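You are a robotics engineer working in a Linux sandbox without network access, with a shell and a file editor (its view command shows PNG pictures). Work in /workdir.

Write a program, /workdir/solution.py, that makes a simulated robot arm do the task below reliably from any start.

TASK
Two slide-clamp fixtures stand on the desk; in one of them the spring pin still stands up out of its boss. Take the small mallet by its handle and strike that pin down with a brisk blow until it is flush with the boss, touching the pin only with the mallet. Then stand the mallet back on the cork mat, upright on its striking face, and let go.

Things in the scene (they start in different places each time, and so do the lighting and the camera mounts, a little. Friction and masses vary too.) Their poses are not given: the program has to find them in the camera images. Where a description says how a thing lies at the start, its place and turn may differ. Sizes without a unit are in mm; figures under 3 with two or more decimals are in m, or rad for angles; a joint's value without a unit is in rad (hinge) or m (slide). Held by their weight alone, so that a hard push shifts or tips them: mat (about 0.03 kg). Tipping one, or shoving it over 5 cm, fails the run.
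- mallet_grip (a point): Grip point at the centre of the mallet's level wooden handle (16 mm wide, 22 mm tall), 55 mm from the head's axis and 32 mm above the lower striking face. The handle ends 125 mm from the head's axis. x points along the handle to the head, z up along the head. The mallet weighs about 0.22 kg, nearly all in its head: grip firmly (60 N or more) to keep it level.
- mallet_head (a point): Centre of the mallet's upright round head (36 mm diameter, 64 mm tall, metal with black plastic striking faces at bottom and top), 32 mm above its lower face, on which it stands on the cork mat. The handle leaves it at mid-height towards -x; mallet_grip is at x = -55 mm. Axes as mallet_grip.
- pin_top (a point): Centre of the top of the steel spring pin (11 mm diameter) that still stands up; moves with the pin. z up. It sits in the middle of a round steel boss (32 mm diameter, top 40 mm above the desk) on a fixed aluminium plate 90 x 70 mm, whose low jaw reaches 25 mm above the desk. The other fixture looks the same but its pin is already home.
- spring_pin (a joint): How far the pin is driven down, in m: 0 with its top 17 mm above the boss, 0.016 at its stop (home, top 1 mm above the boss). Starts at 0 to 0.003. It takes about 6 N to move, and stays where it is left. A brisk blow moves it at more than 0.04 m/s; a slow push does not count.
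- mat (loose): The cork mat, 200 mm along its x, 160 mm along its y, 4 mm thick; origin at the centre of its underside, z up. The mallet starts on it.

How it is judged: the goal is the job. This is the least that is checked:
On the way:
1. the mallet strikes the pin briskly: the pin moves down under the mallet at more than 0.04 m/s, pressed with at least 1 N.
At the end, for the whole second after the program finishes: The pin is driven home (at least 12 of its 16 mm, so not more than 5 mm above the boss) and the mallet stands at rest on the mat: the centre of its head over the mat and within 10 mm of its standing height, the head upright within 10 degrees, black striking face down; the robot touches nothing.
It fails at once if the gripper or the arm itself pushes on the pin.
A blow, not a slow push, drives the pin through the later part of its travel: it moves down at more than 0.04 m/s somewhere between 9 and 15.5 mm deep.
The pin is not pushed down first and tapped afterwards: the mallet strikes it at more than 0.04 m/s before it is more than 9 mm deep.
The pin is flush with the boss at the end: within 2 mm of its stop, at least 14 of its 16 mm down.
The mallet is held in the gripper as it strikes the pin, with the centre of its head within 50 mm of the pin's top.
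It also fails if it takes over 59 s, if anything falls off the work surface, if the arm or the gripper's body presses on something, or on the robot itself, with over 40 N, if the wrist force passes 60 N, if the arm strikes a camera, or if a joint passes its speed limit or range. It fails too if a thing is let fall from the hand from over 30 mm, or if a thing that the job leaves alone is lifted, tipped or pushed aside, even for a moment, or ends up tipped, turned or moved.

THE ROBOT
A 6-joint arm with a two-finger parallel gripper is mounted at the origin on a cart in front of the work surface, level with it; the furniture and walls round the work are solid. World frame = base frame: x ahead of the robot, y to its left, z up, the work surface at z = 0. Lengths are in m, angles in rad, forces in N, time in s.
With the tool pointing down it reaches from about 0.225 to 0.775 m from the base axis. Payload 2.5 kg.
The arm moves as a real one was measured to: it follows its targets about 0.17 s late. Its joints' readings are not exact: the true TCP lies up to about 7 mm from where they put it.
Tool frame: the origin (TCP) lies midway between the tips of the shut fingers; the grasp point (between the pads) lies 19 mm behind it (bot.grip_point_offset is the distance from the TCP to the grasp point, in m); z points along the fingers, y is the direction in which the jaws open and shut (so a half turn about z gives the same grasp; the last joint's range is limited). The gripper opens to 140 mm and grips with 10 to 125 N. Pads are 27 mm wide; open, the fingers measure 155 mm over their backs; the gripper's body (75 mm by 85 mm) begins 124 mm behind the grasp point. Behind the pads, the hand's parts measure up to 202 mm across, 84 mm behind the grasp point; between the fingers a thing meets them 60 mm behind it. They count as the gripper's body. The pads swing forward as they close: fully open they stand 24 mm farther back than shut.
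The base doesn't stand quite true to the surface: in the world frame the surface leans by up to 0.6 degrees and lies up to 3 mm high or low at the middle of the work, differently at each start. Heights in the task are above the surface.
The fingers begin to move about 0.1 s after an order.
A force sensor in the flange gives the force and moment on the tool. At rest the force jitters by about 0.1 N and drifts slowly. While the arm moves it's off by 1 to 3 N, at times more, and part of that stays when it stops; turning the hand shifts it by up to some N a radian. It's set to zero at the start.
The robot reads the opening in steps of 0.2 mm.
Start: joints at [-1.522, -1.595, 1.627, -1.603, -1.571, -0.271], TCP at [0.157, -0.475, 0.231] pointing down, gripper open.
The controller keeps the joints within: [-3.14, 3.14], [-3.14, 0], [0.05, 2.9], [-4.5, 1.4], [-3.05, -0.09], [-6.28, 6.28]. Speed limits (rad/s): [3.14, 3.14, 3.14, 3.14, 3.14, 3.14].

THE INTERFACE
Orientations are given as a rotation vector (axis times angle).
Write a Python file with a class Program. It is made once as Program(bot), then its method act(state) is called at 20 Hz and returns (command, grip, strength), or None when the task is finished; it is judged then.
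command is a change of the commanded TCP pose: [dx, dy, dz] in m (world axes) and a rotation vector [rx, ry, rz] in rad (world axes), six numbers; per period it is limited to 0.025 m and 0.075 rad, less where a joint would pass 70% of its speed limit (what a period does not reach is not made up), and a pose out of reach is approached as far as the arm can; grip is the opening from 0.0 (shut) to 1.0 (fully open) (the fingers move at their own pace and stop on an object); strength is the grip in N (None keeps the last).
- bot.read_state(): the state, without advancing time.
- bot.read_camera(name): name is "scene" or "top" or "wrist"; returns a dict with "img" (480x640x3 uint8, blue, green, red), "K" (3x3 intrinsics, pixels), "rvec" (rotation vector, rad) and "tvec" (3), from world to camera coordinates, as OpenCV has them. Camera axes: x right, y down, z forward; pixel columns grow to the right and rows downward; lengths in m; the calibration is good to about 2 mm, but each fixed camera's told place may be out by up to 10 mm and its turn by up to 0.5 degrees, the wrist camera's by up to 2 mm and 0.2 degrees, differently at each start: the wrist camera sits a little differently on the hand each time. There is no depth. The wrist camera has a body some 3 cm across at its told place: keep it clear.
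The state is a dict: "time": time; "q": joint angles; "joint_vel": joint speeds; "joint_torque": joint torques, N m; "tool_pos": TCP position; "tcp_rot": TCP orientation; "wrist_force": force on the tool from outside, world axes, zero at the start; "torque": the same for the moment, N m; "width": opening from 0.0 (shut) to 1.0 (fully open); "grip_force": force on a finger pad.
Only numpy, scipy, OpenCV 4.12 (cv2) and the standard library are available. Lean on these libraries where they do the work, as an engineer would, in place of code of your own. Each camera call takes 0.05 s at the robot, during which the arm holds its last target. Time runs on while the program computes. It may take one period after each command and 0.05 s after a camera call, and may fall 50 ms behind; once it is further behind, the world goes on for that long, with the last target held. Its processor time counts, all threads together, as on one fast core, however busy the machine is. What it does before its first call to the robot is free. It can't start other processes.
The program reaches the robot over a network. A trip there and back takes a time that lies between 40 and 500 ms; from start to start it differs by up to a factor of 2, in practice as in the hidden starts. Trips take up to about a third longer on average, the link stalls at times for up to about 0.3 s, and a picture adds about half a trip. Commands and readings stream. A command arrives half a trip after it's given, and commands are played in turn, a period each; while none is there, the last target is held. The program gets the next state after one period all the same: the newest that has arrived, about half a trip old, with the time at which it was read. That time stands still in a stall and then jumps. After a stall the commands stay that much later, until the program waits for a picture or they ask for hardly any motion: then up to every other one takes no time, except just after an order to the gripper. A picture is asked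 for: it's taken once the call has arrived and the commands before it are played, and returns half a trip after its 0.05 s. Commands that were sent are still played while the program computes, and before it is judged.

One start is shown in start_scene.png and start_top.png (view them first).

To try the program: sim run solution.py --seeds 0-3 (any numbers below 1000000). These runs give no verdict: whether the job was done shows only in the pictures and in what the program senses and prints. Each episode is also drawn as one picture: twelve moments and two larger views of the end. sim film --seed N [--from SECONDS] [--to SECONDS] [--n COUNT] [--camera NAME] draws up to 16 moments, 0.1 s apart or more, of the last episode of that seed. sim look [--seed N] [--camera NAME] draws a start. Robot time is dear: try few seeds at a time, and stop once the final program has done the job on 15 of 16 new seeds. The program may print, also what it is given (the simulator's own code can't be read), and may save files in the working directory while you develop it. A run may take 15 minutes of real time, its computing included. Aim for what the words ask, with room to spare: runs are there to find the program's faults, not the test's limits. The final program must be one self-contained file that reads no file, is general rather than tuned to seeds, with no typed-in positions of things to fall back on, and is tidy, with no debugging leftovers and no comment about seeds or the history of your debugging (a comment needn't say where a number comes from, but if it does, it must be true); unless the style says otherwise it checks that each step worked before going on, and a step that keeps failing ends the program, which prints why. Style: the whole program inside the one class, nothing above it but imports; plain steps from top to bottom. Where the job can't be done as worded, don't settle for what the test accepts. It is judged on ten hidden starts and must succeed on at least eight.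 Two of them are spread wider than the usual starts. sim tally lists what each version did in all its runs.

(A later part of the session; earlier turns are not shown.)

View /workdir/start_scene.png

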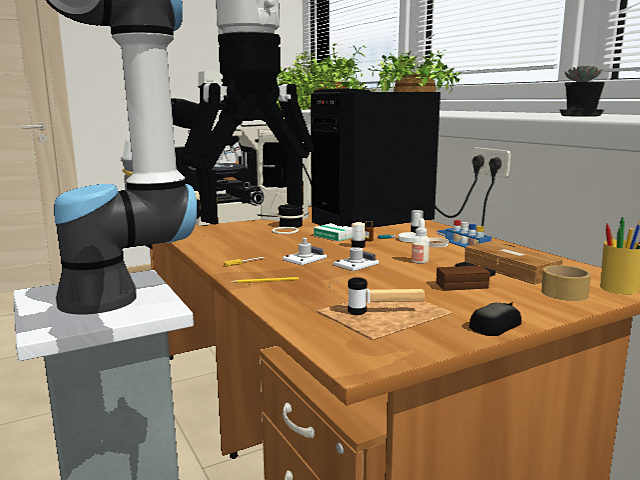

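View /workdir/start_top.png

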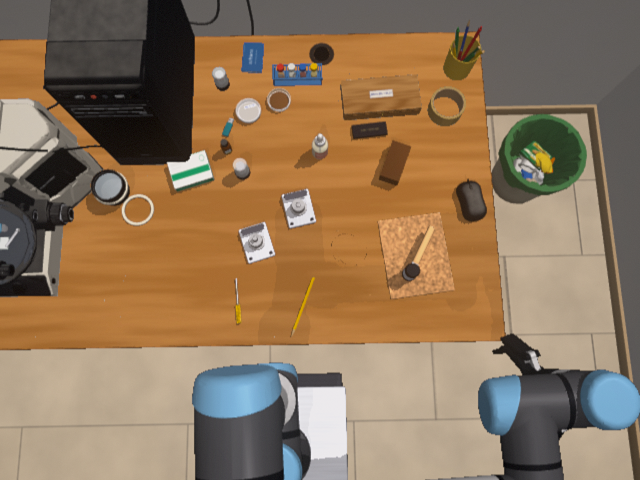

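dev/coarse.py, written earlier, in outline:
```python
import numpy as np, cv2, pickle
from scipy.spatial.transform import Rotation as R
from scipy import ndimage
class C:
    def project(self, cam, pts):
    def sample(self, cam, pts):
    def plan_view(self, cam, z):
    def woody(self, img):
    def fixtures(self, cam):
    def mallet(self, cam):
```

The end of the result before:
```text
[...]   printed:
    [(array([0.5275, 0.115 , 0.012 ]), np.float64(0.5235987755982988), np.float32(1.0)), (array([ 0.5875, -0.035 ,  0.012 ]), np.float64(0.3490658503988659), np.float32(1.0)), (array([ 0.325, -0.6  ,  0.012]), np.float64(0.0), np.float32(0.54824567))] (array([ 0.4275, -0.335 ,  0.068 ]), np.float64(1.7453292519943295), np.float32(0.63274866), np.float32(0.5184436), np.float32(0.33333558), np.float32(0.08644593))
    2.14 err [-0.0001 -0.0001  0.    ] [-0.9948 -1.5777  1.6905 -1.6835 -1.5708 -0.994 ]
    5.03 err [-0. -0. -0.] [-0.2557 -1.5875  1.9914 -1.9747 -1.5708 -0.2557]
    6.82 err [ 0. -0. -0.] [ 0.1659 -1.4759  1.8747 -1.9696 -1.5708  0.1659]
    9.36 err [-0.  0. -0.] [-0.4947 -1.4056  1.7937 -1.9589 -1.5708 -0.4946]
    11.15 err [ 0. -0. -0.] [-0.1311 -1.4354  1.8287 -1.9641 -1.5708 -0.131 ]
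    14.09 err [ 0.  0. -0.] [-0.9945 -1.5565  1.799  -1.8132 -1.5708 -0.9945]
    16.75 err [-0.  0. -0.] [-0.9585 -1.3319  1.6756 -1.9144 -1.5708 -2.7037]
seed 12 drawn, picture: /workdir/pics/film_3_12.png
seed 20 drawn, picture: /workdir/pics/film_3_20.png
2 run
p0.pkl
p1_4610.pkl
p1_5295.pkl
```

```bash
cd /workdir; python3 -c "
import cv2,numpy as np,pickle
rows=[]
for n in ['5295','4610']:
    f,m,sh,log=pickle.load(open(f'data/p1_{n}.pkl','rb'))
    im=[s[1]['img'] for s in sh[1:]]
    rows+=[np.hstack(im[:3]),np.hstack(im[3:])]
cv2.imwrite('m.png',np.vstack(rows))"
```

View /workdir/m.png

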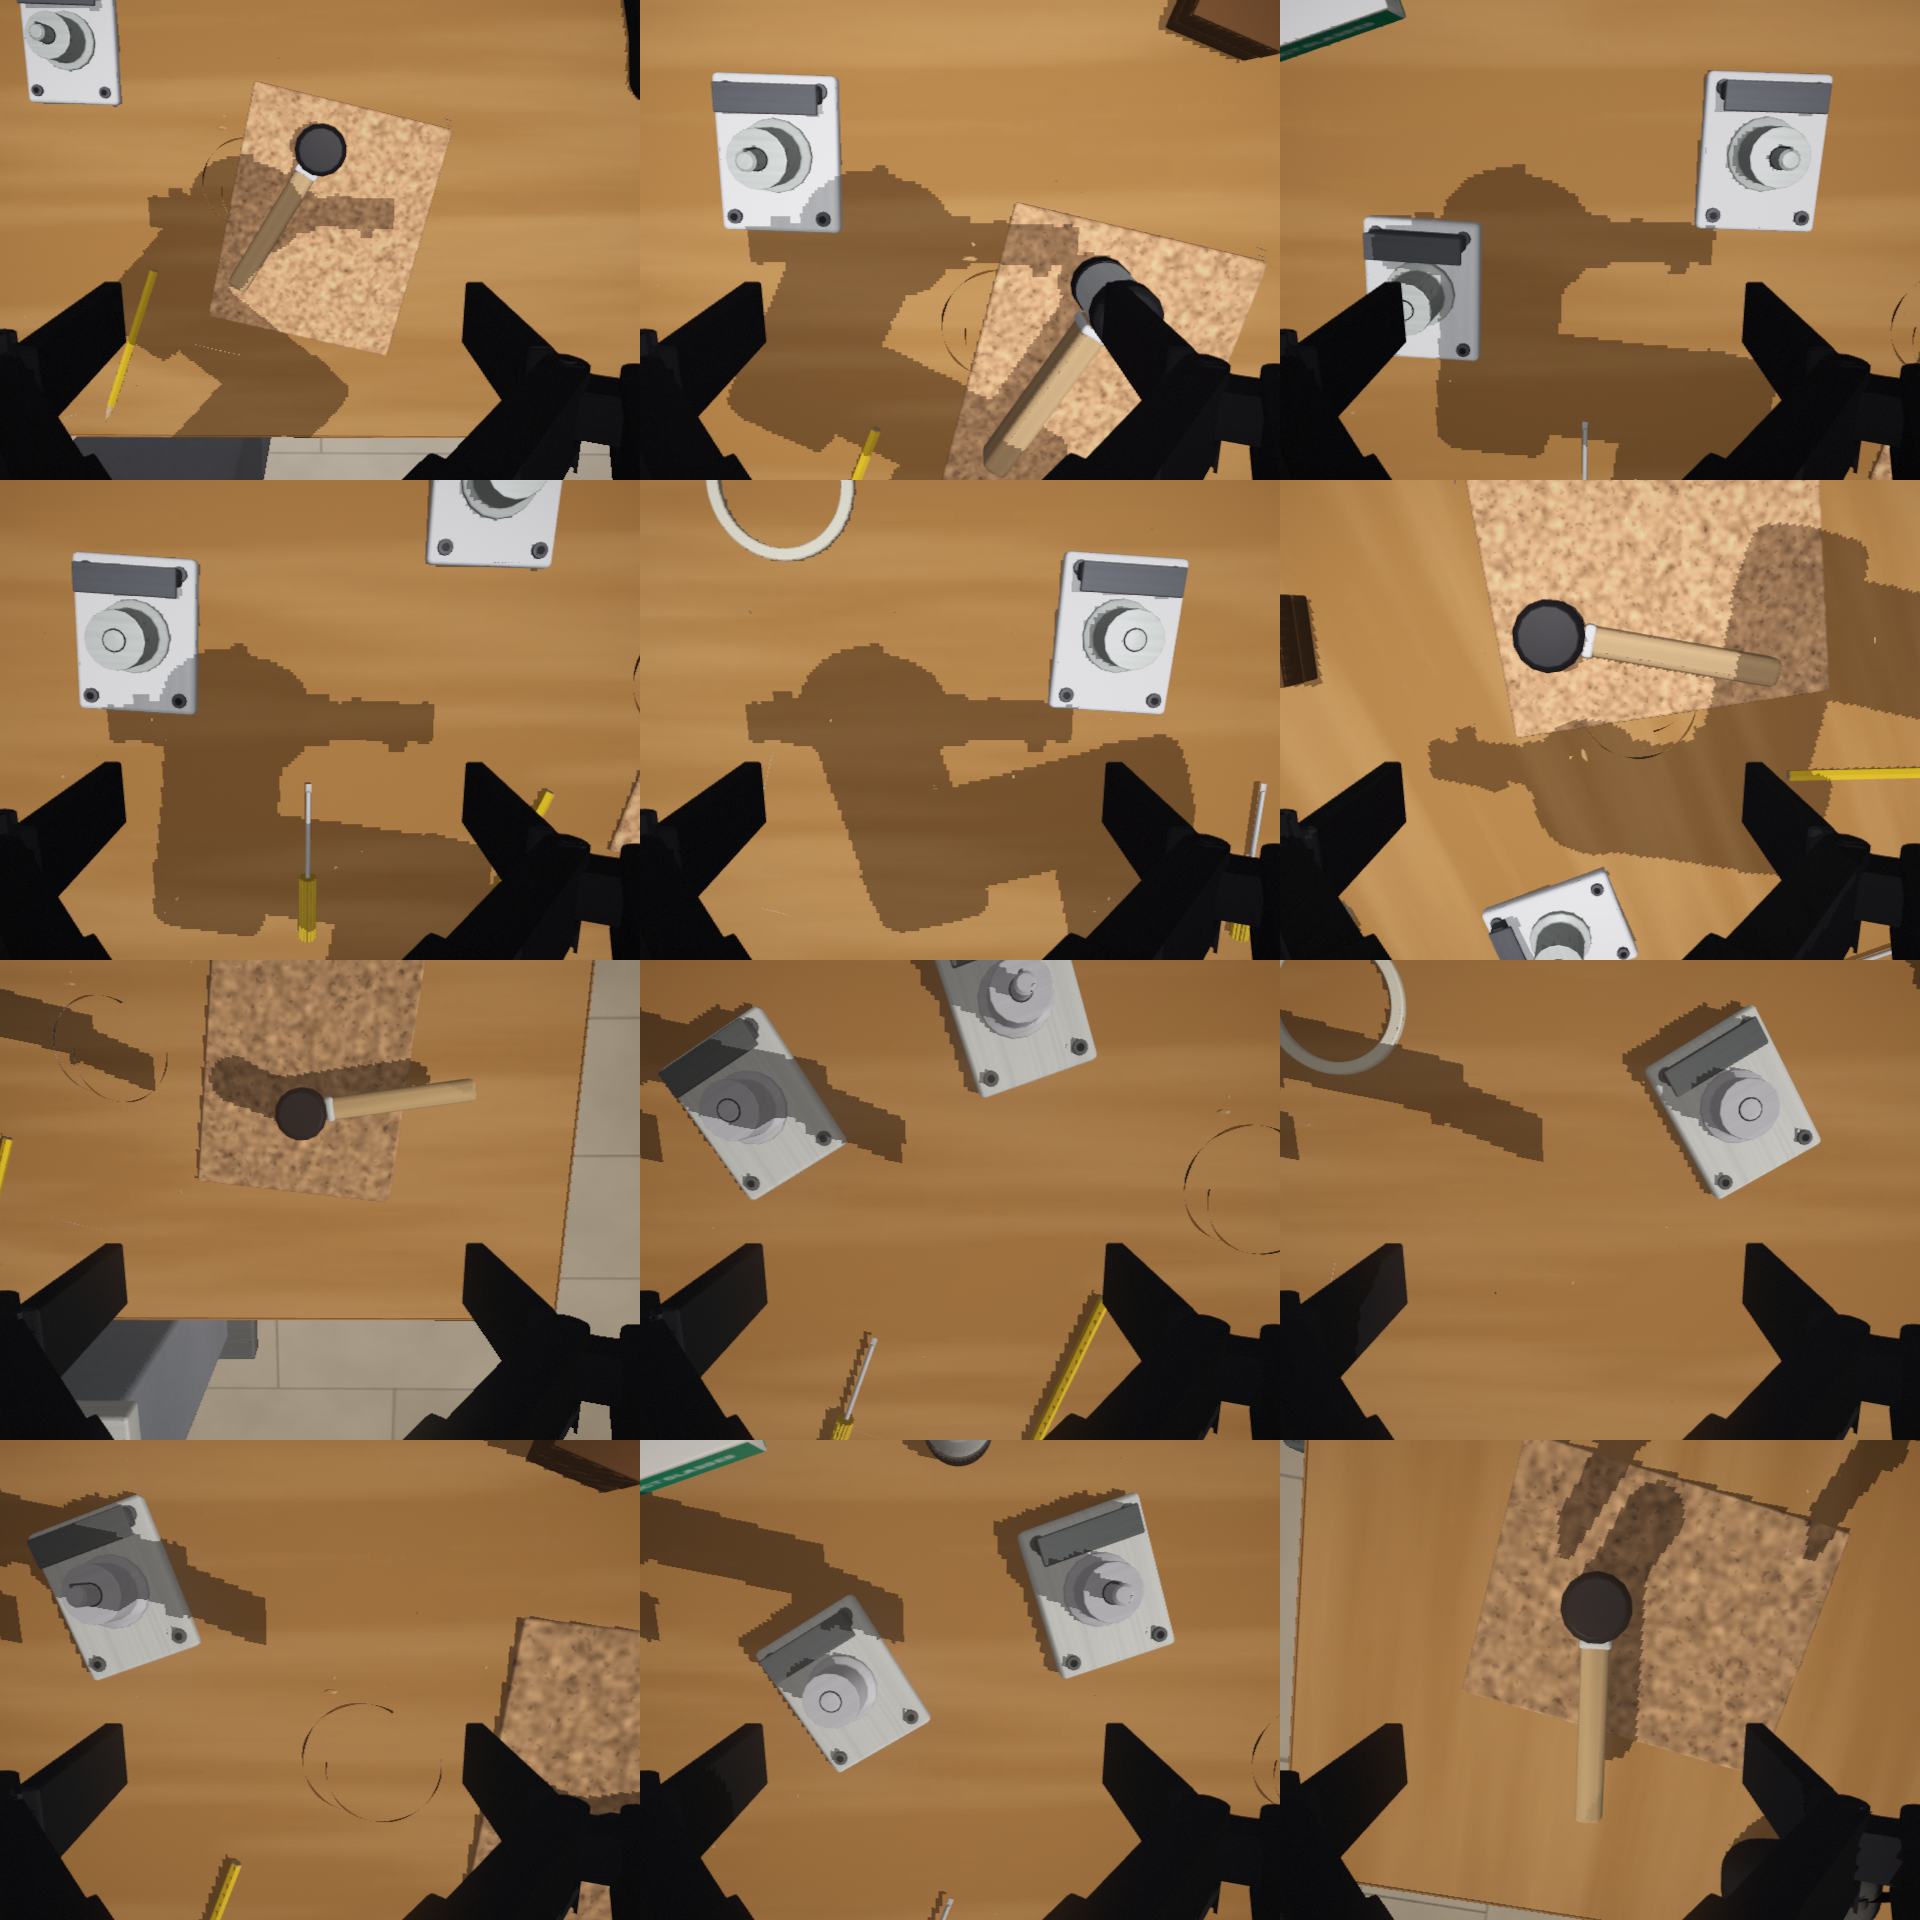

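```bash
cd /workdir; cat > dev/z.py <<'E'
import cv2,numpy as np,pickle,sys
sys.path.insert(0,'dev')
from coarse import *
s=C();rows=[]
for n in ['5295','4610']:
    f,m,sh,log=pickle.load(open(f'data/p1_{n}.pkl','rb'))
    im=[]
    for k in range(4):
        cam=mk(sh[2+k][1]); u,v=s.project(cam,f[k//2][0]+[0,0,0.015])
        im.append(cv2.resize(cv2.getRectSubPix(sh[2+k][1]['img'],(160,200),(int(u)+.5,int(v)+.5)),None,fx=3,fy=3,interpolation=cv2.INTER_CUBIC))
    rows.append(np.hstack(im))
cv2.imwrite('m.png',np.vstack(rows))
E
python3 dev/z.py
```

View /workdir/m.png

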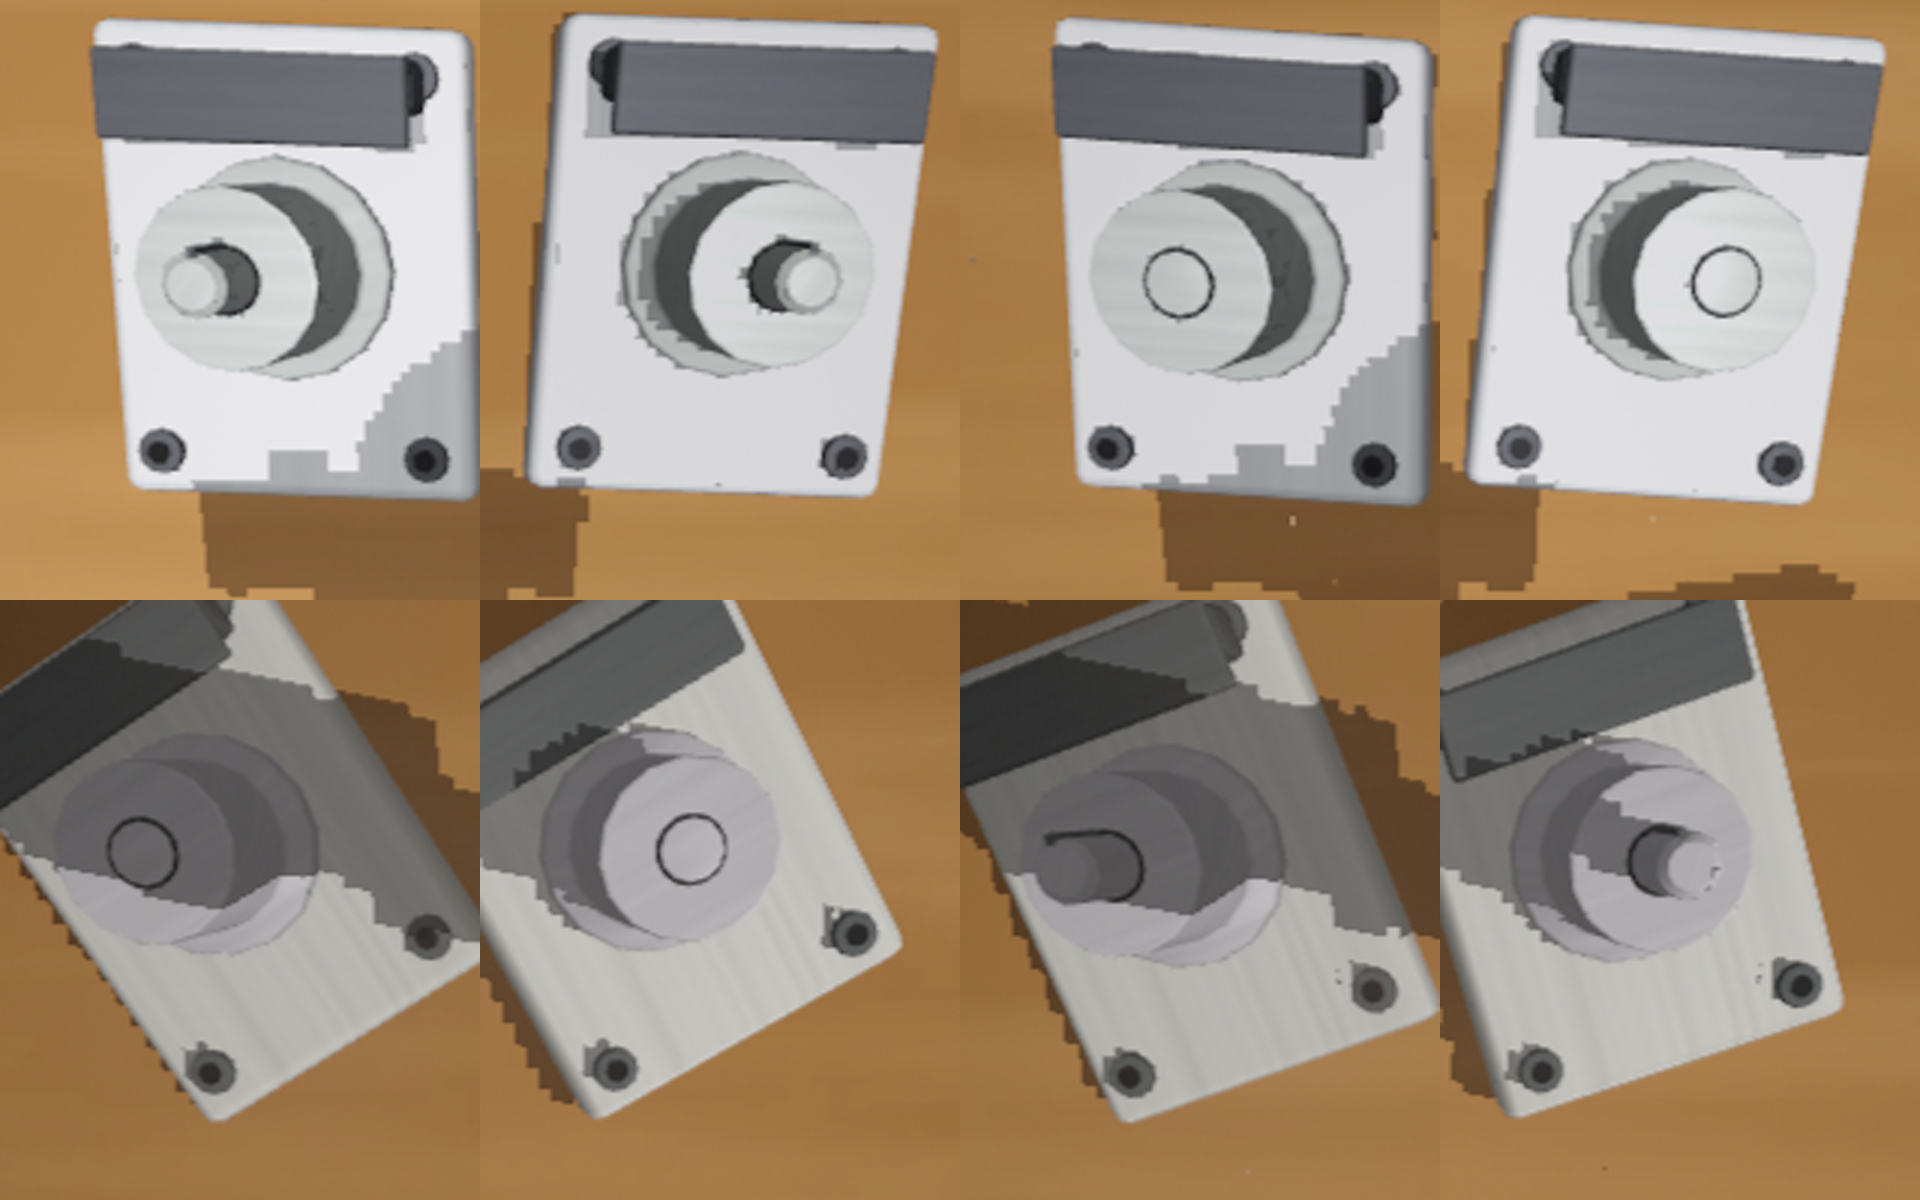

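```bash
cd /workdir; cat > dev/z.py <<'E'
import cv2,numpy as np,pickle,sys
sys.path.insert(0,'dev')
from coarse import *
np.set_printoptions(precision=4,suppress=True,linewidth=150)
s=C()
f,m,sh,log=pickle.load(open(f'data/p1_5295.pkl','rb'))
for t,c,st in sh[1:]:
    cam=mk(c);Rt=R.from_rotvec(st['tcp_rot']).as_matrix()
    print(Rt.T@(-cam['R'].T@cam['t']-st['tool_pos']),R.from_matrix(cam['R']@Rt).as_rotvec(),st['wrist_force'])
for st,p in log[50:100]: print(round(st['time'],3),st['tool_pos'],p,st['wrist_force'])
d=pickle.load(open('data/p0.pkl','rb'));ims=[]
for n in ['top','scene']:
    cam=mk(d[n]);im=cv2.resize(d[n]['img'],None,fx=1.5,fy=1.5)
    for z,col in((0,(0,255,0)),(0.2,(0,0,255))):
      for x in np.arange(.4,.81,.1):
        for y in np.arange(.2,.51,.1):
            cv2.circle(im,tuple((s.project(cam,[x,y,z])*1.5).astype(int).tolist()),2,col,-1)
    ims.append(im)
cv2.imwrite('m.png',np.hstack(ims))
E
python3 dev/z.py
```

View /workdir/m.png

```text
[ 0.0743  0.0109 -0.2231] [ 0.1748  0.1761 -1.5636] [ 0.4958 -1.0569 -0.1974]
[ 0.0743  0.0109 -0.2231] [ 0.1748  0.1761 -1.5635] [ 0.408  -0.6044  0.0287]
[ 0.0743  0.0109 -0.2231] [ 0.1748  0.1761 -1.5636] [ 0.9123 -1.3879  0.1686]
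[ 0.0743  0.0109 -0.2231] [ 0.1748  0.1761 -1.5636] [ 1.1295 -1.1657  0.3447]
[ 0.0743  0.0109 -0.2231] [ 0.1748  0.1761 -1.5635] [ 0.9241 -1.5829  0.5808]
[ 0.0743  0.0109 -0.2231] [ 0.1748  0.1761 -1.5635] [-0.2944  0.9276  0.4747]
2.7 [ 0.4573 -0.2201  0.2   ] [ 0.4575 -0.22    0.2   ] [ 0.6245 -0.9787 -0.1371]
2.7 [ 0.4573 -0.2201  0.2   ] [ 0.4575 -0.22    0.2   ] [ 0.6245 -0.9787 -0.1371]
2.7 [ 0.4573 -0.2201  0.2   ] [ 0.4575 -0.22    0.2   ] [ 0.6245 -0.9787 -0.1371]
3.15 [ 0.4575 -0.22    0.2   ] [ 0.4583 -0.2192  0.1989] [ 0.2876 -0.9193 -0.0744]
3.192 [ 0.4575 -0.22    0.2   ] [ 0.4606 -0.2167  0.1958] [ 0.4162 -1.2282  0.0526]
3.25 [ 0.4575 -0.22    0.2   ] [ 0.4641 -0.213   0.1909] [ 0.2816 -0.8687  0.0719]
3.292 [ 0.4578 -0.2198  0.1997] [ 0.4687 -0.2081  0.1846] [ 0.172  -1.4372  0.5441]
3.342 [ 0.4587 -0.2189  0.1986] [ 0.4742 -0.2023  0.1771] [ 0.1661 -1.4922  0.7525]
3.4 [ 0.4606 -0.2169  0.1959] [ 0.4804 -0.1957  0.1686] [ 0.3807 -1.3876  0.6906]
3.45 [ 0.4631 -0.2144  0.1925] [ 0.487  -0.1886  0.1594] [-0.0212 -2.0793  1.2611]
3.5 [ 0.4666 -0.2109  0.1879] [ 0.494  -0.1812  0.1498] [-0.7802 -1.5773  1.3501]
3.55 [ 0.471  -0.2063  0.182 ] [ 0.501  -0.1738  0.1402] [-0.4923 -0.6786  0.7968]
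3.592 [ 0.4754 -0.2018  0.1761] [ 0.508  -0.1664  0.1306] [-0.0593 -1.2706  0.7642]
3.633 [ 0.4802 -0.1968  0.1695] [ 0.5146 -0.1593  0.1214] [ 0.4712 -2.1576  0.8491]
3.7 [ 0.4886 -0.188   0.158 ] [ 0.5208 -0.1527  0.1129] [ 1.0676 -1.4092  1.0834]
3.742 [ 0.4941 -0.1821  0.1504] [ 0.5263 -0.1469  0.1054] [ 0.3517 -1.7447  0.3545]
3.8 [ 0.5019 -0.1738  0.1397] [ 0.5309 -0.142   0.0991] [ 0.2874 -0.9386  0.1202]
3.842 [ 0.5074 -0.1679  0.1321] [ 0.5344 -0.1383  0.0942] [ 0.0355 -0.3774 -0.2769]
3.9 [ 0.5147 -0.16    0.1219] [ 0.5367 -0.1358  0.0911] [ 0.523  -0.0071 -0.8523]
3.95 [ 0.5205 -0.1538  0.1139] [ 0.5375 -0.135   0.09  ] [ 1.3063  0.1125 -0.0724]
4.0 [ 0.5255 -0.1483  0.1068] [ 0.5375 -0.135   0.09  ] [1.4483 0.2808 0.4186]
4.05 [ 0.5296 -0.1437  0.101 ] [ 0.5375 -0.135   0.09  ] [ 0.7622  0.5384 -0.1182]
4.083 [ 0.5317 -0.1412  0.0978] [ 0.5375 -0.135   0.09  ] [ 0.9549  0.6803 -0.8006]
4.15 [ 0.5346 -0.1379  0.0937] [ 0.5375 -0.135   0.09  ] [ 0.7046 -0.2915 -1.0308]
4.2 [ 0.5358 -0.1366  0.092 ] [ 0.5375 -0.135   0.09  ] [ 0.8318 -0.2412 -0.326 ]
4.242 [ 0.5364 -0.1359  0.0912] [ 0.5375 -0.135   0.09  ] [ 0.7548 -0.3047 -0.1051]
4.3 [ 0.5369 -0.1355  0.0906] [ 0.5375 -0.135   0.09  ] [ 1.0512 -0.5397  0.0401]
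4.342 [ 0.5372 -0.1353  0.0904] [ 0.5375 -0.135   0.09  ] [ 1.0229 -0.3783 -0.2303]
4.4 [ 0.5373 -0.1351  0.0902] [ 0.5375 -0.135   0.09  ] [ 1.1747 -0.758   0.1388]
4.45 [ 0.5374 -0.1351  0.0901] [ 0.5375 -0.135   0.09  ] [ 0.4377 -0.8906  0.1954]
4.5 [ 0.5374 -0.135   0.0901] [ 0.5375 -0.135   0.09  ] [ 0.4837 -0.6376  0.1928]
4.55 [ 0.5375 -0.135   0.09  ] [ 0.5375 -0.135   0.09  ] [ 0.5247 -0.7096 -0.0246]
4.783 [ 0.5375 -0.135   0.09  ] [ 0.5375 -0.1337  0.09  ] [ 0.7041 -0.7711  0.2553]
4.825 [ 0.5375 -0.135   0.09  ] [ 0.5375 -0.1299  0.09  ] [ 0.7213 -1.3168  0.5965]
4.883 [ 0.5375 -0.1349  0.09  ] [ 0.5375 -0.1239  0.09  ] [ 0.2881 -0.795   0.1251]
4.925 [ 0.5375 -0.1346  0.09  ] [ 0.5375 -0.116   0.09  ] [ 0.7372 -1.1446  0.3068]
4.983 [ 0.5375 -0.1331  0.09  ] [ 0.5375 -0.1064  0.09  ] [ 0.9581 -1.8411  0.0069]
5.033 [ 0.5375 -0.1303  0.09  ] [ 0.5375 -0.0953  0.09  ] [ 0.5186 -2.1562  0.1354]
5.083 [ 0.5375 -0.1257  0.09  ] [ 0.5375 -0.0831  0.09  ] [ 0.4954 -2.5926 -0.6122]
5.125 [ 0.5375 -0.1204  0.0899] [ 0.5375 -0.07    0.09  ] [ 0.3958 -2.5928 -0.342 ]
5.175 [ 0.5376 -0.1126  0.0899] [ 0.5375 -0.0563  0.09  ] [ 0.5941 -1.0501  0.2659]
5.225 [ 0.5377 -0.1032  0.09  ] [ 0.5375 -0.0421  0.09  ] [ 0.3287 -1.5605  0.0372]
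5.275 [ 0.5378 -0.0925  0.09  ] [ 0.5375 -0.0279  0.09  ] [ 1.0951 -1.7841 -0.0994]
5.325 [ 0.5379 -0.0808  0.09  ] [ 0.5375 -0.0137  0.09  ] [ 0.4191 -0.8605  0.0707]
5.375 [ 0.5379 -0.0687  0.09  ] [0.5375 0.     0.09  ] [ 0.6224 -0.8963  0.1078]
5.433 [ 0.538  -0.0538  0.09  ] [0.5375 0.0131 0.09  ] [ 0.0937 -1.6469 -0.1516]
5.483 [ 0.5381 -0.0404  0.0901] [0.5375 0.0253 0.09  ] [-0.0376 -1.5854  0.0737]
5.525 [ 0.5381 -0.0291  0.09  ] [0.5375 0.0364 0.09  ] [ 0.9686 -0.5656 -0.0823]
5.583 [ 0.5381 -0.0132  0.09  ] [0.5375 0.046  0.09  ] [ 0.758  -1.3452 -0.6657]
5.633 [ 0.5381 -0.      0.09  ] [0.5375 0.0539 0.09  ] [ 0.7291 -0.0883 -0.9   ]
```

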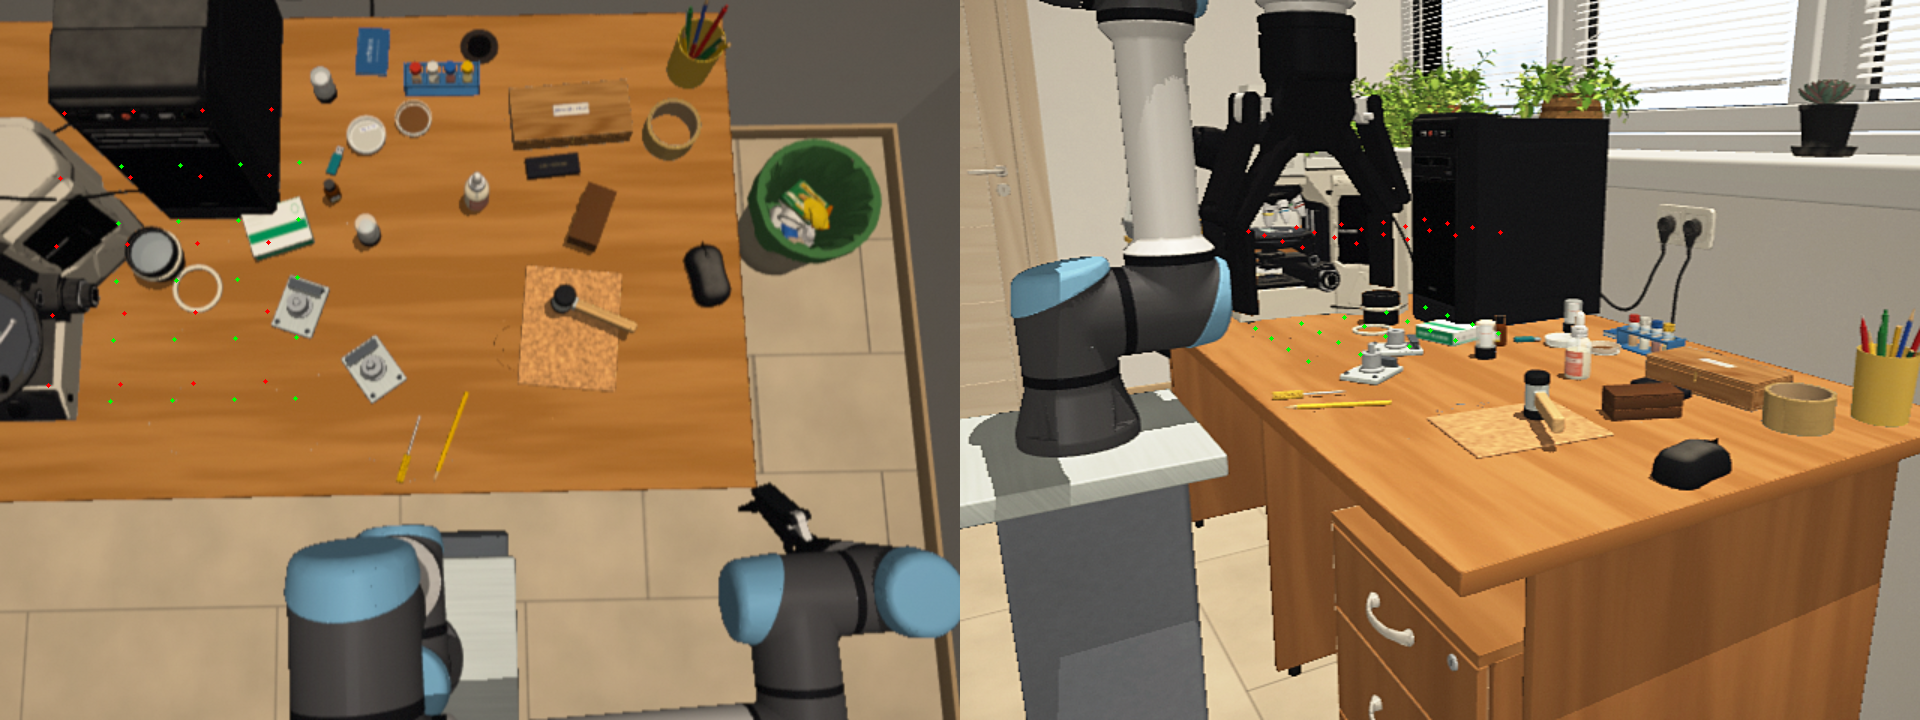

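```bash
cd /workdir; cat > solution.py <<'E'
import cv2
import numpy as np
from scipy.optimize import least_squares, minimize
from scipy.spatial.transform import Rotation


class Program:
    """Drive the standing spring pin home with the mallet, then stand the mallet back on its mat."""

    PERIOD = 0.05
    FULL_OPENING = 0.140

    # The mallet; heights are above the desk while it stands on the mat.
    HEAD_RADIUS = 0.018
    HEAD_HEIGHT = 0.064
    HEAD_TOP = 0.068
    HEAD_CHAMFER = 0.001    # the head's outline lies this far below its top face
    GRIP_TO_HEAD = 0.055
    HANDLE_WIDTH = 0.016

    # The fixtures.
    BOSS_TOP = 0.040
    BOSS_RADIUS = 0.016
    BORE_RADIUS = 0.0058    # the thin dark ring between pin and boss
    PIN_HOME = 0.001        # the pin's top above the boss at its stop

    # The way of working.
    VIEW_HEIGHT = 0.10
    CARRY_HEIGHT = 0.14
    APPROACH_OPENING = 0.060
    GRIP_FORCE = 120.0
    SWING = (0.008, 0.015, 0.022)   # the last step spans the pin's whole travel, so no link stall splits it
    FOLLOW_THROUGH = 0.002
    RING_SEEN = 0.15

    def __init__(self, bot):
        self.bot = bot
        self.state = bot.read_state()
        self.pos = np.array(self.state["tool_pos"])
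        self.rot = Rotation.from_rotvec(self.state["tcp_rot"])
        self.opening = self.APPROACH_OPENING
        self.steps = self.job()

    def act(self, state):
        self.state = state
        try:
            command = next(self.steps)
        except StopIteration:
            return None
        except RuntimeError as reason:
            print(f"Stopped: {reason}")
            return None
        return command, self.opening / self.FULL_OPENING, self.GRIP_FORCE

    # ------------------------------------------------------------------ the job

    def job(self):
        top = self.picture("top")
        fixtures = self.spot_fixtures(top)
        heads = self.spot_heads(top)

        boss = yield from self.find_standing_pin(fixtures)
        head, heading = yield from self.find_mallet(heads)
        yield from self.pick_up(head, heading)
        flush = yield from self.drive_pin(boss)
        yield from self.put_back()
        if not flush:
            raise RuntimeError("the pin does not look flush after the blows")
        print("Done: the pin is flush and the mallet stands on the mat.")

    def find_standing_pin(self, fixtures):
        """Look at each boss from both sides; return the top of the one whose pin hides the far side of its bore."""
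        yield from self.move(self.pos * [1, 1, 0] + [0, 0, 0.2], self.rot, settle=False)
        found = []
        for guess in sorted(fixtures, key=lambda p: p[1], reverse=True):
            for reach in (0.10, 0.08):
                views = []
                for side in (reach, -reach):
                    yield from self.move([guess[0] - 0.06, guess[1] + side, self.VIEW_HEIGHT], self.down(0))
                    views.append(self.picture("wrist"))
                boss, far_ring = self.measure_boss(views, guess)
                print("boss", boss, far_ring, self.state["time"])
                if boss is not None:
                    found.append((far_ring, boss))
                    break
        standing = [boss for far_ring, boss in found if far_ring < self.RING_SEEN]
        if len(standing) != 1:
            raise RuntimeError(f"{len(standing)} standing pins seen on {len(found)} bosses")
        return standing[0]

    def find_mallet(self, guesses):
        """Return the centre of the head's top face and the direction from handle to head."""
        for guess in guesses:
            yield from self.move([guess[0] - 0.074, guess[1], self.CARRY_HEIGHT], self.down(0))
            head, heading = self.measure_mallet(self.picture("wrist"), guess)
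            print("mallet", head, heading, self.state["time"])
            if head is None:
                continue
            yield from self.move(self.grasp_place(head, heading) * [1, 1, 0] + [0, 0, self.VIEW_HEIGHT], self.down(heading))
            head, heading = self.measure_mallet(self.picture("wrist"), head)
            print("mallet", head, heading, self.state["time"])
            if head is not None:
                return head, heading
        raise RuntimeError("the mallet was not found")

    def grasp_place(self, head, heading):
        below = self.HEAD_HEIGHT / 2 + self.bot.grip_point_offset
        return head - [self.GRIP_TO_HEAD * np.cos(heading), self.GRIP_TO_HEAD * np.sin(heading), below]

    def pick_up(self, head, heading):
        place = self.grasp_place(head, heading)
        yield from self.move(place, self.down(heading), speed=0.12)
        print("open", self.head_in_hand())
        self.opening = 0.0
        yield from self.wait_for_fingers()
        print("held", self.state["width"] * 140, self.state["grip_force"], self.state["wrist_force"], self.head_in_hand(), self.state["time"])
        self.stand = self.pos.copy(), self.rot
        yield from self.move([*self.pos[:2], self.CARRY_HEIGHT], self.rot, speed=0.15)
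        self.held = self.head_in_hand()
        print("lifted", self.held, self.state["wrist_force"], self.state["time"])

    def drive_pin(self, boss):
        rot = self.down(0)
        face = rot.apply(self.held) - [0, 0, self.HEAD_HEIGHT]
        home = boss + [0, 0, self.PIN_HOME] - face
        yield from self.move([*home[:2], self.CARRY_HEIGHT], rot, settle=False)
        for blow in range(3):
            start = home + [0, 0, sum(self.SWING) - self.FOLLOW_THROUGH - 0.002 * blow]
            yield from self.move(start, rot)
            f0 = self.state["wrist_force"][2]
            for step in list(self.SWING) + [0] * 14:
                yield self.step([0, 0, -step])
                print(f"  {self.state['time']:.2f} {1000*(self.state['tool_pos'][2]-home[2]):.1f} {self.state['wrist_force'][2]-f0:.1f}", end=";")
            print()
            yield from self.move(start, rot, settle=False)
            yield from self.move([boss[0] - 0.06, boss[1] - 0.11, self.VIEW_HEIGHT], rot)
            view = self.picture("wrist")
            centre, near, far = self.measure_ring(view, boss)
            print("after", centre - boss, near, far, self.head_in_hand(), self.state["time"])
            if far > self.RING_SEEN:
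                return True
        return False

    def put_back(self):
        place, rot = self.stand
        yield from self.move([*self.pos[:2], self.CARRY_HEIGHT], self.rot, settle=False)
        yield from self.move([*place[:2], self.CARRY_HEIGHT], rot, settle=False)
        yield from self.move(place + [0, 0, 0.01], rot, speed=0.15)
        print("above", self.state["wrist_force"], self.head_in_hand())
        yield from self.move(place, rot, speed=0.02)
        print("down", self.state["wrist_force"], self.head_in_hand())
        self.opening = self.APPROACH_OPENING
        yield from self.wait_for_fingers()
        print("free", self.state["wrist_force"], self.head_in_hand())
        yield from self.move([*place[:2], self.VIEW_HEIGHT], rot, speed=0.15)
        self.picture("wrist")

    # ------------------------------------------------------------------ moving

    def down(self, heading):
        """The tool pointing down with its x axis (the camera's side) along the heading."""
        return Rotation.from_euler("xz", [np.pi, heading])

    def step(self, shift=(0, 0, 0), turn=(0, 0, 0)):
        self.pos = self.pos + shift
        self.rot = Rotation.from_rotvec(turn) * self.rot
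        return np.r_[shift, turn].astype(float)

    def move(self, pos, rot, speed=0.28, settle=True):
        """Move along a straight line with a smooth start and stop."""
        shift = np.asarray(pos) - self.pos
        turn = (rot * self.rot.inv()).as_rotvec()
        duration = max(np.linalg.norm(shift) / speed, np.linalg.norm(turn) / 0.95, 0.4)
        u = np.linspace(0, 1, int(duration / self.PERIOD) + 2)
        for part in np.diff(u * u * (3 - 2 * u)):
            yield self.step(shift * part, turn * part)
        if settle:
            for _ in range(40):
                yield self.step()
                if np.linalg.norm(self.state["tool_pos"] - self.pos) < 0.0005:
                    return
            raise RuntimeError("the arm did not reach its target")

    def wait_for_fingers(self):
        for _ in range(24):
            yield self.step()

    # ------------------------------------------------------------------ cameras

    def picture(self, name):
        shot = self.bot.read_camera(name)
        return self.view_of(shot)

    def view_of(self, shot):
        rot, shift = Rotation.from_rotvec(np.ravel(shot["rvec"])).as_matrix(), np.ravel(shot["tvec"])
        return {"img": shot["img"].astype(np.float32), "eye": -rot.T @ shift, "P": np.asarray(shot["K"]) @ rot}

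    def project(self, view, points):
        p = (points - view["eye"]) @ view["P"].T
        return p[..., :2] / p[..., 2:]

    def sample(self, view, points, image=None):
        """The image's values at an array of world points."""
        image = view["img"] if image is None else image
        uv = self.project(view, points).astype(np.float32)
        values = cv2.remap(image, uv.reshape(-1, uv.shape[-2], 2), None, cv2.INTER_CUBIC, borderMode=cv2.BORDER_REPLICATE)
        return np.maximum(values.reshape(uv.shape[:-1] + image.shape[2:]), 0)

    def level_grid(self, centre, half_x, half_y, pitch):
        x, y = np.meshgrid(np.arange(-half_x, half_x, pitch), np.arange(-half_y, half_y, pitch), indexing="ij")
        return np.dstack([x, y, 0 * x]) + centre

    def spokes(self, angles):
        return np.stack([np.cos(angles), np.sin(angles), 0 * angles], axis=-1)

    def mean_over(self, image, mask):
        return cv2.filter2D(image, -1, mask / mask.sum())

    def woody(self, img):
        """1 where the colour is that of the desk, the cork or the handle, in light or shade."""
        b, g, r = cv2.split(img + 1)
        return ((b < 0.66 * r) & (g > 0.4 * r) & (g < 0.92 * r) & (r > 35)).astype(np.float32)

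    def peaks(self, score, grid, count, apart):
        score, found = score.copy(), []
        for _ in range(count):
            found.append(grid[np.unravel_index(score.argmax(), score.shape)])
            score[np.linalg.norm(grid - found[-1], axis=2) < apart] = -np.inf
        return found

    # ------------------------------------------------------------------ rough places, from the top camera

    def reach_grid(self, height):
        return self.level_grid([0.5, 0, height], 0.275, 0.6, 0.0025)

    def spot_fixtures(self, view):
        """The two best matches for a grey 90 x 70 mm plate with bare desk round it."""
        grid = self.reach_grid(0.012)
        img = self.sample(view, grid)
        b, g, r = cv2.split(img + 1)
        grey = (((b > 0.66 * r) & (r > 45)) - 3.0 * (g > 1.3 * r)).astype(np.float32)
        wood = self.woody(img)
        u, v = np.mgrid[-26:27, -26:27] * 0.0025
        scores = []
        for turn in np.radians(np.arange(0, 180, 10)):
            c, s = np.cos(turn), np.sin(turn)
            outside = np.maximum(abs(c * u + s * v) - 0.045, abs(c * v - s * u) - 0.035)
            scores.append(self.mean_over(grey, outside < -0.002) + self.mean_over(wood, abs(outside - 0.007) < 0.004))
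        return [np.r_[p[:2], self.BOSS_TOP] for p in self.peaks(np.max(scores, axis=0), grid, 2, 0.06)]

    def spot_heads(self, view):
        """The best matches for a black disc on speckled cork."""
        grid = self.reach_grid(self.HEAD_TOP)
        img = self.sample(view, grid)
        b, _, r = cv2.split(img + 1)
        shade = np.log(r + 10)
        speckle = cv2.blur(abs(shade - cv2.medianBlur(shade, 5)), (3, 3))
        speckle = cv2.medianBlur((255 * np.minimum(speckle / 0.02, 1)).astype(np.uint8), 31) / 255
        radius = np.hypot(*np.mgrid[-16:17, -16:17]) * 0.0025
        disc, ring = radius < 0.016, (radius > 0.023) & (radius < 0.04)
        dark = np.clip(1 - self.mean_over(r, disc) / self.mean_over(r, ring), 0, 0.6)
        neutral = np.minimum(self.mean_over(b / r, disc), 0.6)
        return self.peaks(dark * neutral * speckle * self.mean_over(self.woody(img), ring) ** 3, grid, 2, 0.04)

    # ------------------------------------------------------------------ exact places, from the wrist camera

    def measure_ring(self, view, guess):
        """Find the boss in the level plane through the guess, by the near halves of its bore and rim.

        Returns its centre and how dark the near and the far side of the bore's ring are.
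        """
        grey = cv2.cvtColor(view["img"], cv2.COLOR_BGR2GRAY)
        shade = np.log(grey + 10)
        thin = cv2.morphologyEx(shade, cv2.MORPH_BLACKHAT, np.ones((5, 5), np.uint8))
        line = cv2.GaussianBlur(np.minimum(thin, 0.6), (0, 0), 0.7)
        slope = cv2.magnitude(cv2.Sobel(grey, -1, 1, 0), cv2.Sobel(grey, -1, 0, 1)) / (cv2.blur(grey, (7, 7)) + 10)
        edge = cv2.GaussianBlur(np.tanh(slope), (0, 0), 0.7)
        towards = np.arctan2(*(view["eye"] - guess)[1::-1])
        arc = self.spokes(towards + np.radians(np.linspace(-75, 75, 25)))

        def match(centres):
            centres = centres[..., None, :]
            bore = self.sample(view, centres + self.BORE_RADIUS * arc, line)
            rim = self.sample(view, centres + self.BOSS_RADIUS * arc, edge)
            return np.sqrt(bore + 0.01).mean(-1) * np.sqrt(rim + 0.01).mean(-1)

        grid = self.level_grid(guess, 0.025, 0.025, 0.0005)
        start = self.peaks(match(grid), grid, 1, 0)[0]
        fit = minimize(lambda d: -match(start + [d[0], d[1], 0]), [0, 0], method="Nelder-Mead",
                       options={"initial_simplex": 0.0003 * np.array([[0, 0], [1, 0], [0, 1]]), "xatol": 2e-5})
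        centre = start + [*fit.x, 0]
        band = (self.BORE_RADIUS + np.linspace(-0.0005, 0.0005, 5))[:, None, None] * arc[4:-4]
        near, far = (np.median(self.sample(view, centre + side * band, thin).max(0)) for side in (1, -1))
        return centre, near, far

    def measure_boss(self, views, guess):
        """Triangulate the boss's top; also return how dark the far side of its ring is. None if the views disagree."""
        rings = [self.measure_ring(view, guess) for view in views]
        pixels = [self.project(view, ring[0]) for view, ring in zip(views, rings)]
        fit = least_squares(lambda p: np.ravel([self.project(view, p) for view in views]) - np.ravel(pixels), guess)
        print("  rings", [(round(float(r[1]), 2), round(float(r[2]), 2)) for r in rings], fit.fun, fit.x - guess)
        if abs(fit.fun).max() > 4 or abs(fit.x[2] - self.BOSS_TOP) > 0.015 or min(r[1] for r in rings) < self.RING_SEEN:
            return None, None
        return fit.x, np.mean([ring[2] for ring in rings])

    def measure_head(self, view, guess, spread):
        """The centre of the head's top face, seen from above: the size of its outline gives the range. None if unseen."""
        red = view["img"][..., 2]
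        guess = guess - [0, 0, self.HEAD_CHAMFER]
        spokes = self.spokes(np.radians(np.arange(0, 360, 5)))
        grid = self.level_grid(guess, spread, spread, 0.001)
        inner, outer = (self.sample(view, grid[..., None, :] + (self.HEAD_RADIUS + d) * spokes[::2], red) for d in (-0.002, 0.002))
        centre = self.peaks(np.minimum(np.log((outer + 10) / (inner + 10)), 0.7).mean(-1), grid, 1, 0)[0]

        radii = self.HEAD_RADIUS + np.linspace(-0.003, 0.003, 61)
        rise = np.gradient(self.sample(view, centre + spokes[:, None] * radii[:, None], cv2.GaussianBlur(red, (0, 0), 0.8)), axis=1)
        steep = np.maximum(rise - 0.6 * rise.max(1, keepdims=True), 0) + 1e-9
        outline = spokes[:, :2] * (steep @ radii / steep.sum(1))[:, None]
        # On the camera's side the head's flank may show beyond the top face.
        aside = (view["eye"] - centre)[:2]
        outline = outline[spokes[:, :2] @ aside < self.HEAD_RADIUS - 0.002]
        fit = least_squares(lambda c: np.linalg.norm(outline - c[:2], axis=1) - c[2], [0, 0, self.HEAD_RADIUS],
                            loss="cauchy", f_scale=0.0002)
        print("  head", len(outline), np.mean(abs(fit.fun) < 0.0005), fit.x)
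        if np.mean(abs(fit.fun) < 0.0005) < 0.7:
            return None
        ray = centre + [*fit.x[:2], 0] - view["eye"]
        return view["eye"] + ray * self.HEAD_RADIUS / fit.x[2] + [0, 0, self.HEAD_CHAMFER]

    def measure_mallet(self, view, guess):
        """The head's top and the heading: the metal collar shows the handle's side, its two edges the exact line."""
        head = self.measure_head(view, guess, 0.03)
        if head is None or abs(head[2] - self.HEAD_TOP) > 0.02:
            return None, None
        root = head - [0, 0, 0.026]
        angles = np.radians(np.arange(0, 360, 0.5))
        along, across = -self.spokes(angles)[:, None, None], self.spokes(angles + np.pi / 2)[:, None, None]

        def strip(lengths, offsets):
            return self.sample(view, root + along * lengths[:, None, None] + across * np.array(offsets)[:, None]) + 10

        collar = strip(np.linspace(0.021, 0.025, 4), np.linspace(-0.006, 0.006, 7))
        collar = np.clip((collar[..., 0] / collar[..., 2] - 0.7) / 0.2, 0, 1).mean((1, 2))
        offsets = self.HANDLE_WIDTH / 2 + np.array([-0.001, 0.001])
        sides = np.log(strip(np.linspace(0.03, 0.118, 48), np.r_[offsets, -offsets]))
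        jumps = (sides[:, :, ::2] - sides[:, :, 1::2]).reshape(len(angles), 6, 8, 2, 3).mean(2)
        edges = np.sqrt(np.minimum(np.linalg.norm(jumps, axis=-1), 0.5)).mean((1, 2))
        best = np.argmax(edges * (collar > 0.5 * collar.max()))
        print("  collar", collar.max(), np.degrees(angles[collar.argmax()]), np.degrees(angles[best]), np.degrees(angles[edges.argmax()]), edges[best], np.median(edges))
        if collar.max() < 0.3:
            return None, None
        return head, angles[best]

    def head_in_hand(self):
        """The centre of the head's top face in the tool frame, or None."""
        nominal = [self.GRIP_TO_HEAD, 0, -self.HEAD_HEIGHT / 2 - self.bot.grip_point_offset]
        head = self.measure_head(self.picture("wrist"), self.pos + self.rot.apply(nominal), 0.012)
        return None if head is None else self.rot.inv().apply(head - self.pos)
E
cat > dev/off.py <<'E'
import cv2,numpy as np,pickle,sys,time
sys.path.insert(0,'.')
from solution import Program
np.set_printoptions(precision=4,suppress=True,linewidth=150)
s=Program.__new__(Program)
for n in ['5295','4610']:
    f,m,sh,log=pickle.load(open(f'data/p1_{n}.pkl','rb'))
    V=[s.view_of(x[1]) for x in sh]
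    t=time.time();F=s.spot_fixtures(V[0]);H=s.spot_heads(V[0]);print(F,H,time.time()-t)
    for k in range(2):
        t=time.time();print(s.measure_boss(V[2+2*k:4+2*k],np.r_[f[k][0][:2],.04]),time.time()-t)
    t=time.time();h,a=s.measure_mallet(V[1],H[0]);print(h,a,time.time()-t)
    print(s.measure_mallet(V[6],h))
E
python3 dev/off.py
```

```text
[array([ 0.5925, -0.035 ,  0.04  ]), array([0.51  , 0.1675, 0.04  ])] [array([ 0.5075, -0.22  ,  0.068 ]), array([ 0.7725, -0.2525,  0.068 ])] 0.6514520645141602
  rings [(0.37, 0.0), (0.42, 0.01)] [ 0.0001 -0.6627 -0.0001  0.6623] [ 0.005  -0.005   0.0058]
(array([ 0.5975, -0.04  ,  0.0458]), np.float32(0.005705745)) 0.4170191287994385
  rings [(0.83, 0.53), (0.91, 0.49)] [-0.     -0.2081  0.      0.208 ] [ 0.0041 -0.0029  0.003 ]
(array([0.5141, 0.1646, 0.043 ]), np.float32(0.50856817)) 0.3127617835998535
  head 72 1.0 [0.0012 0.0005 0.0178]
Traceback (most recent call last):
  File "/workdir/dev/off.py", line 12, in <module>
    t=time.time();h,a=s.measure_mallet(V[1],H[0]);print(h,a,time.time()-t)
                      ~~~~~~~~~~~~~~~~^^^^^^^^^^^
  File "/workdir/solution.py", line 345, in measure_mallet
    sides = np.log(strip(np.linspace(0.03, 0.118, 48), np.r_[offsets, -offsets]))
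                   ~~~~~^^^^^^^^^^^^^^^^^^^^^^^^^^^^^^^^^^^^^^^^^^^^^^^^^^^^^^^^
  File "/workdir/solution.py", line 340, in strip
    return self.sample(view, root + along * lengths[:, None, None] + across * np.array(offsets)[:, None]) + 10
           ~~~~~~~~~~~^^^^^^^^^^^^^^^^^^^^^^^^^^^^^^^^^^^^^^^^^^^^^^^^^^^^^^^^^^^^^^^^^^^^^^^^^^^^^^^^^^^
  File "/workdir/solution.py", line 206, in sample
    values = cv2.remap(image, uv.reshape(-1, uv.shape[-2], 2), None, cv2.INTER_CUBIC, borderMode=cv2.BORDER_REPLICATE)
cv2.error: OpenCV(4.12.0) /io/opencv/modules/imgproc/src/imgwarp.cpp:1713: error: (-215:Assertion failed) dst.cols < SHRT_MAX && dst.rows < SHRT_MAX && src.cols < SHRT_MAX && src.rows < SHRT_MAX in function 'remap'
```

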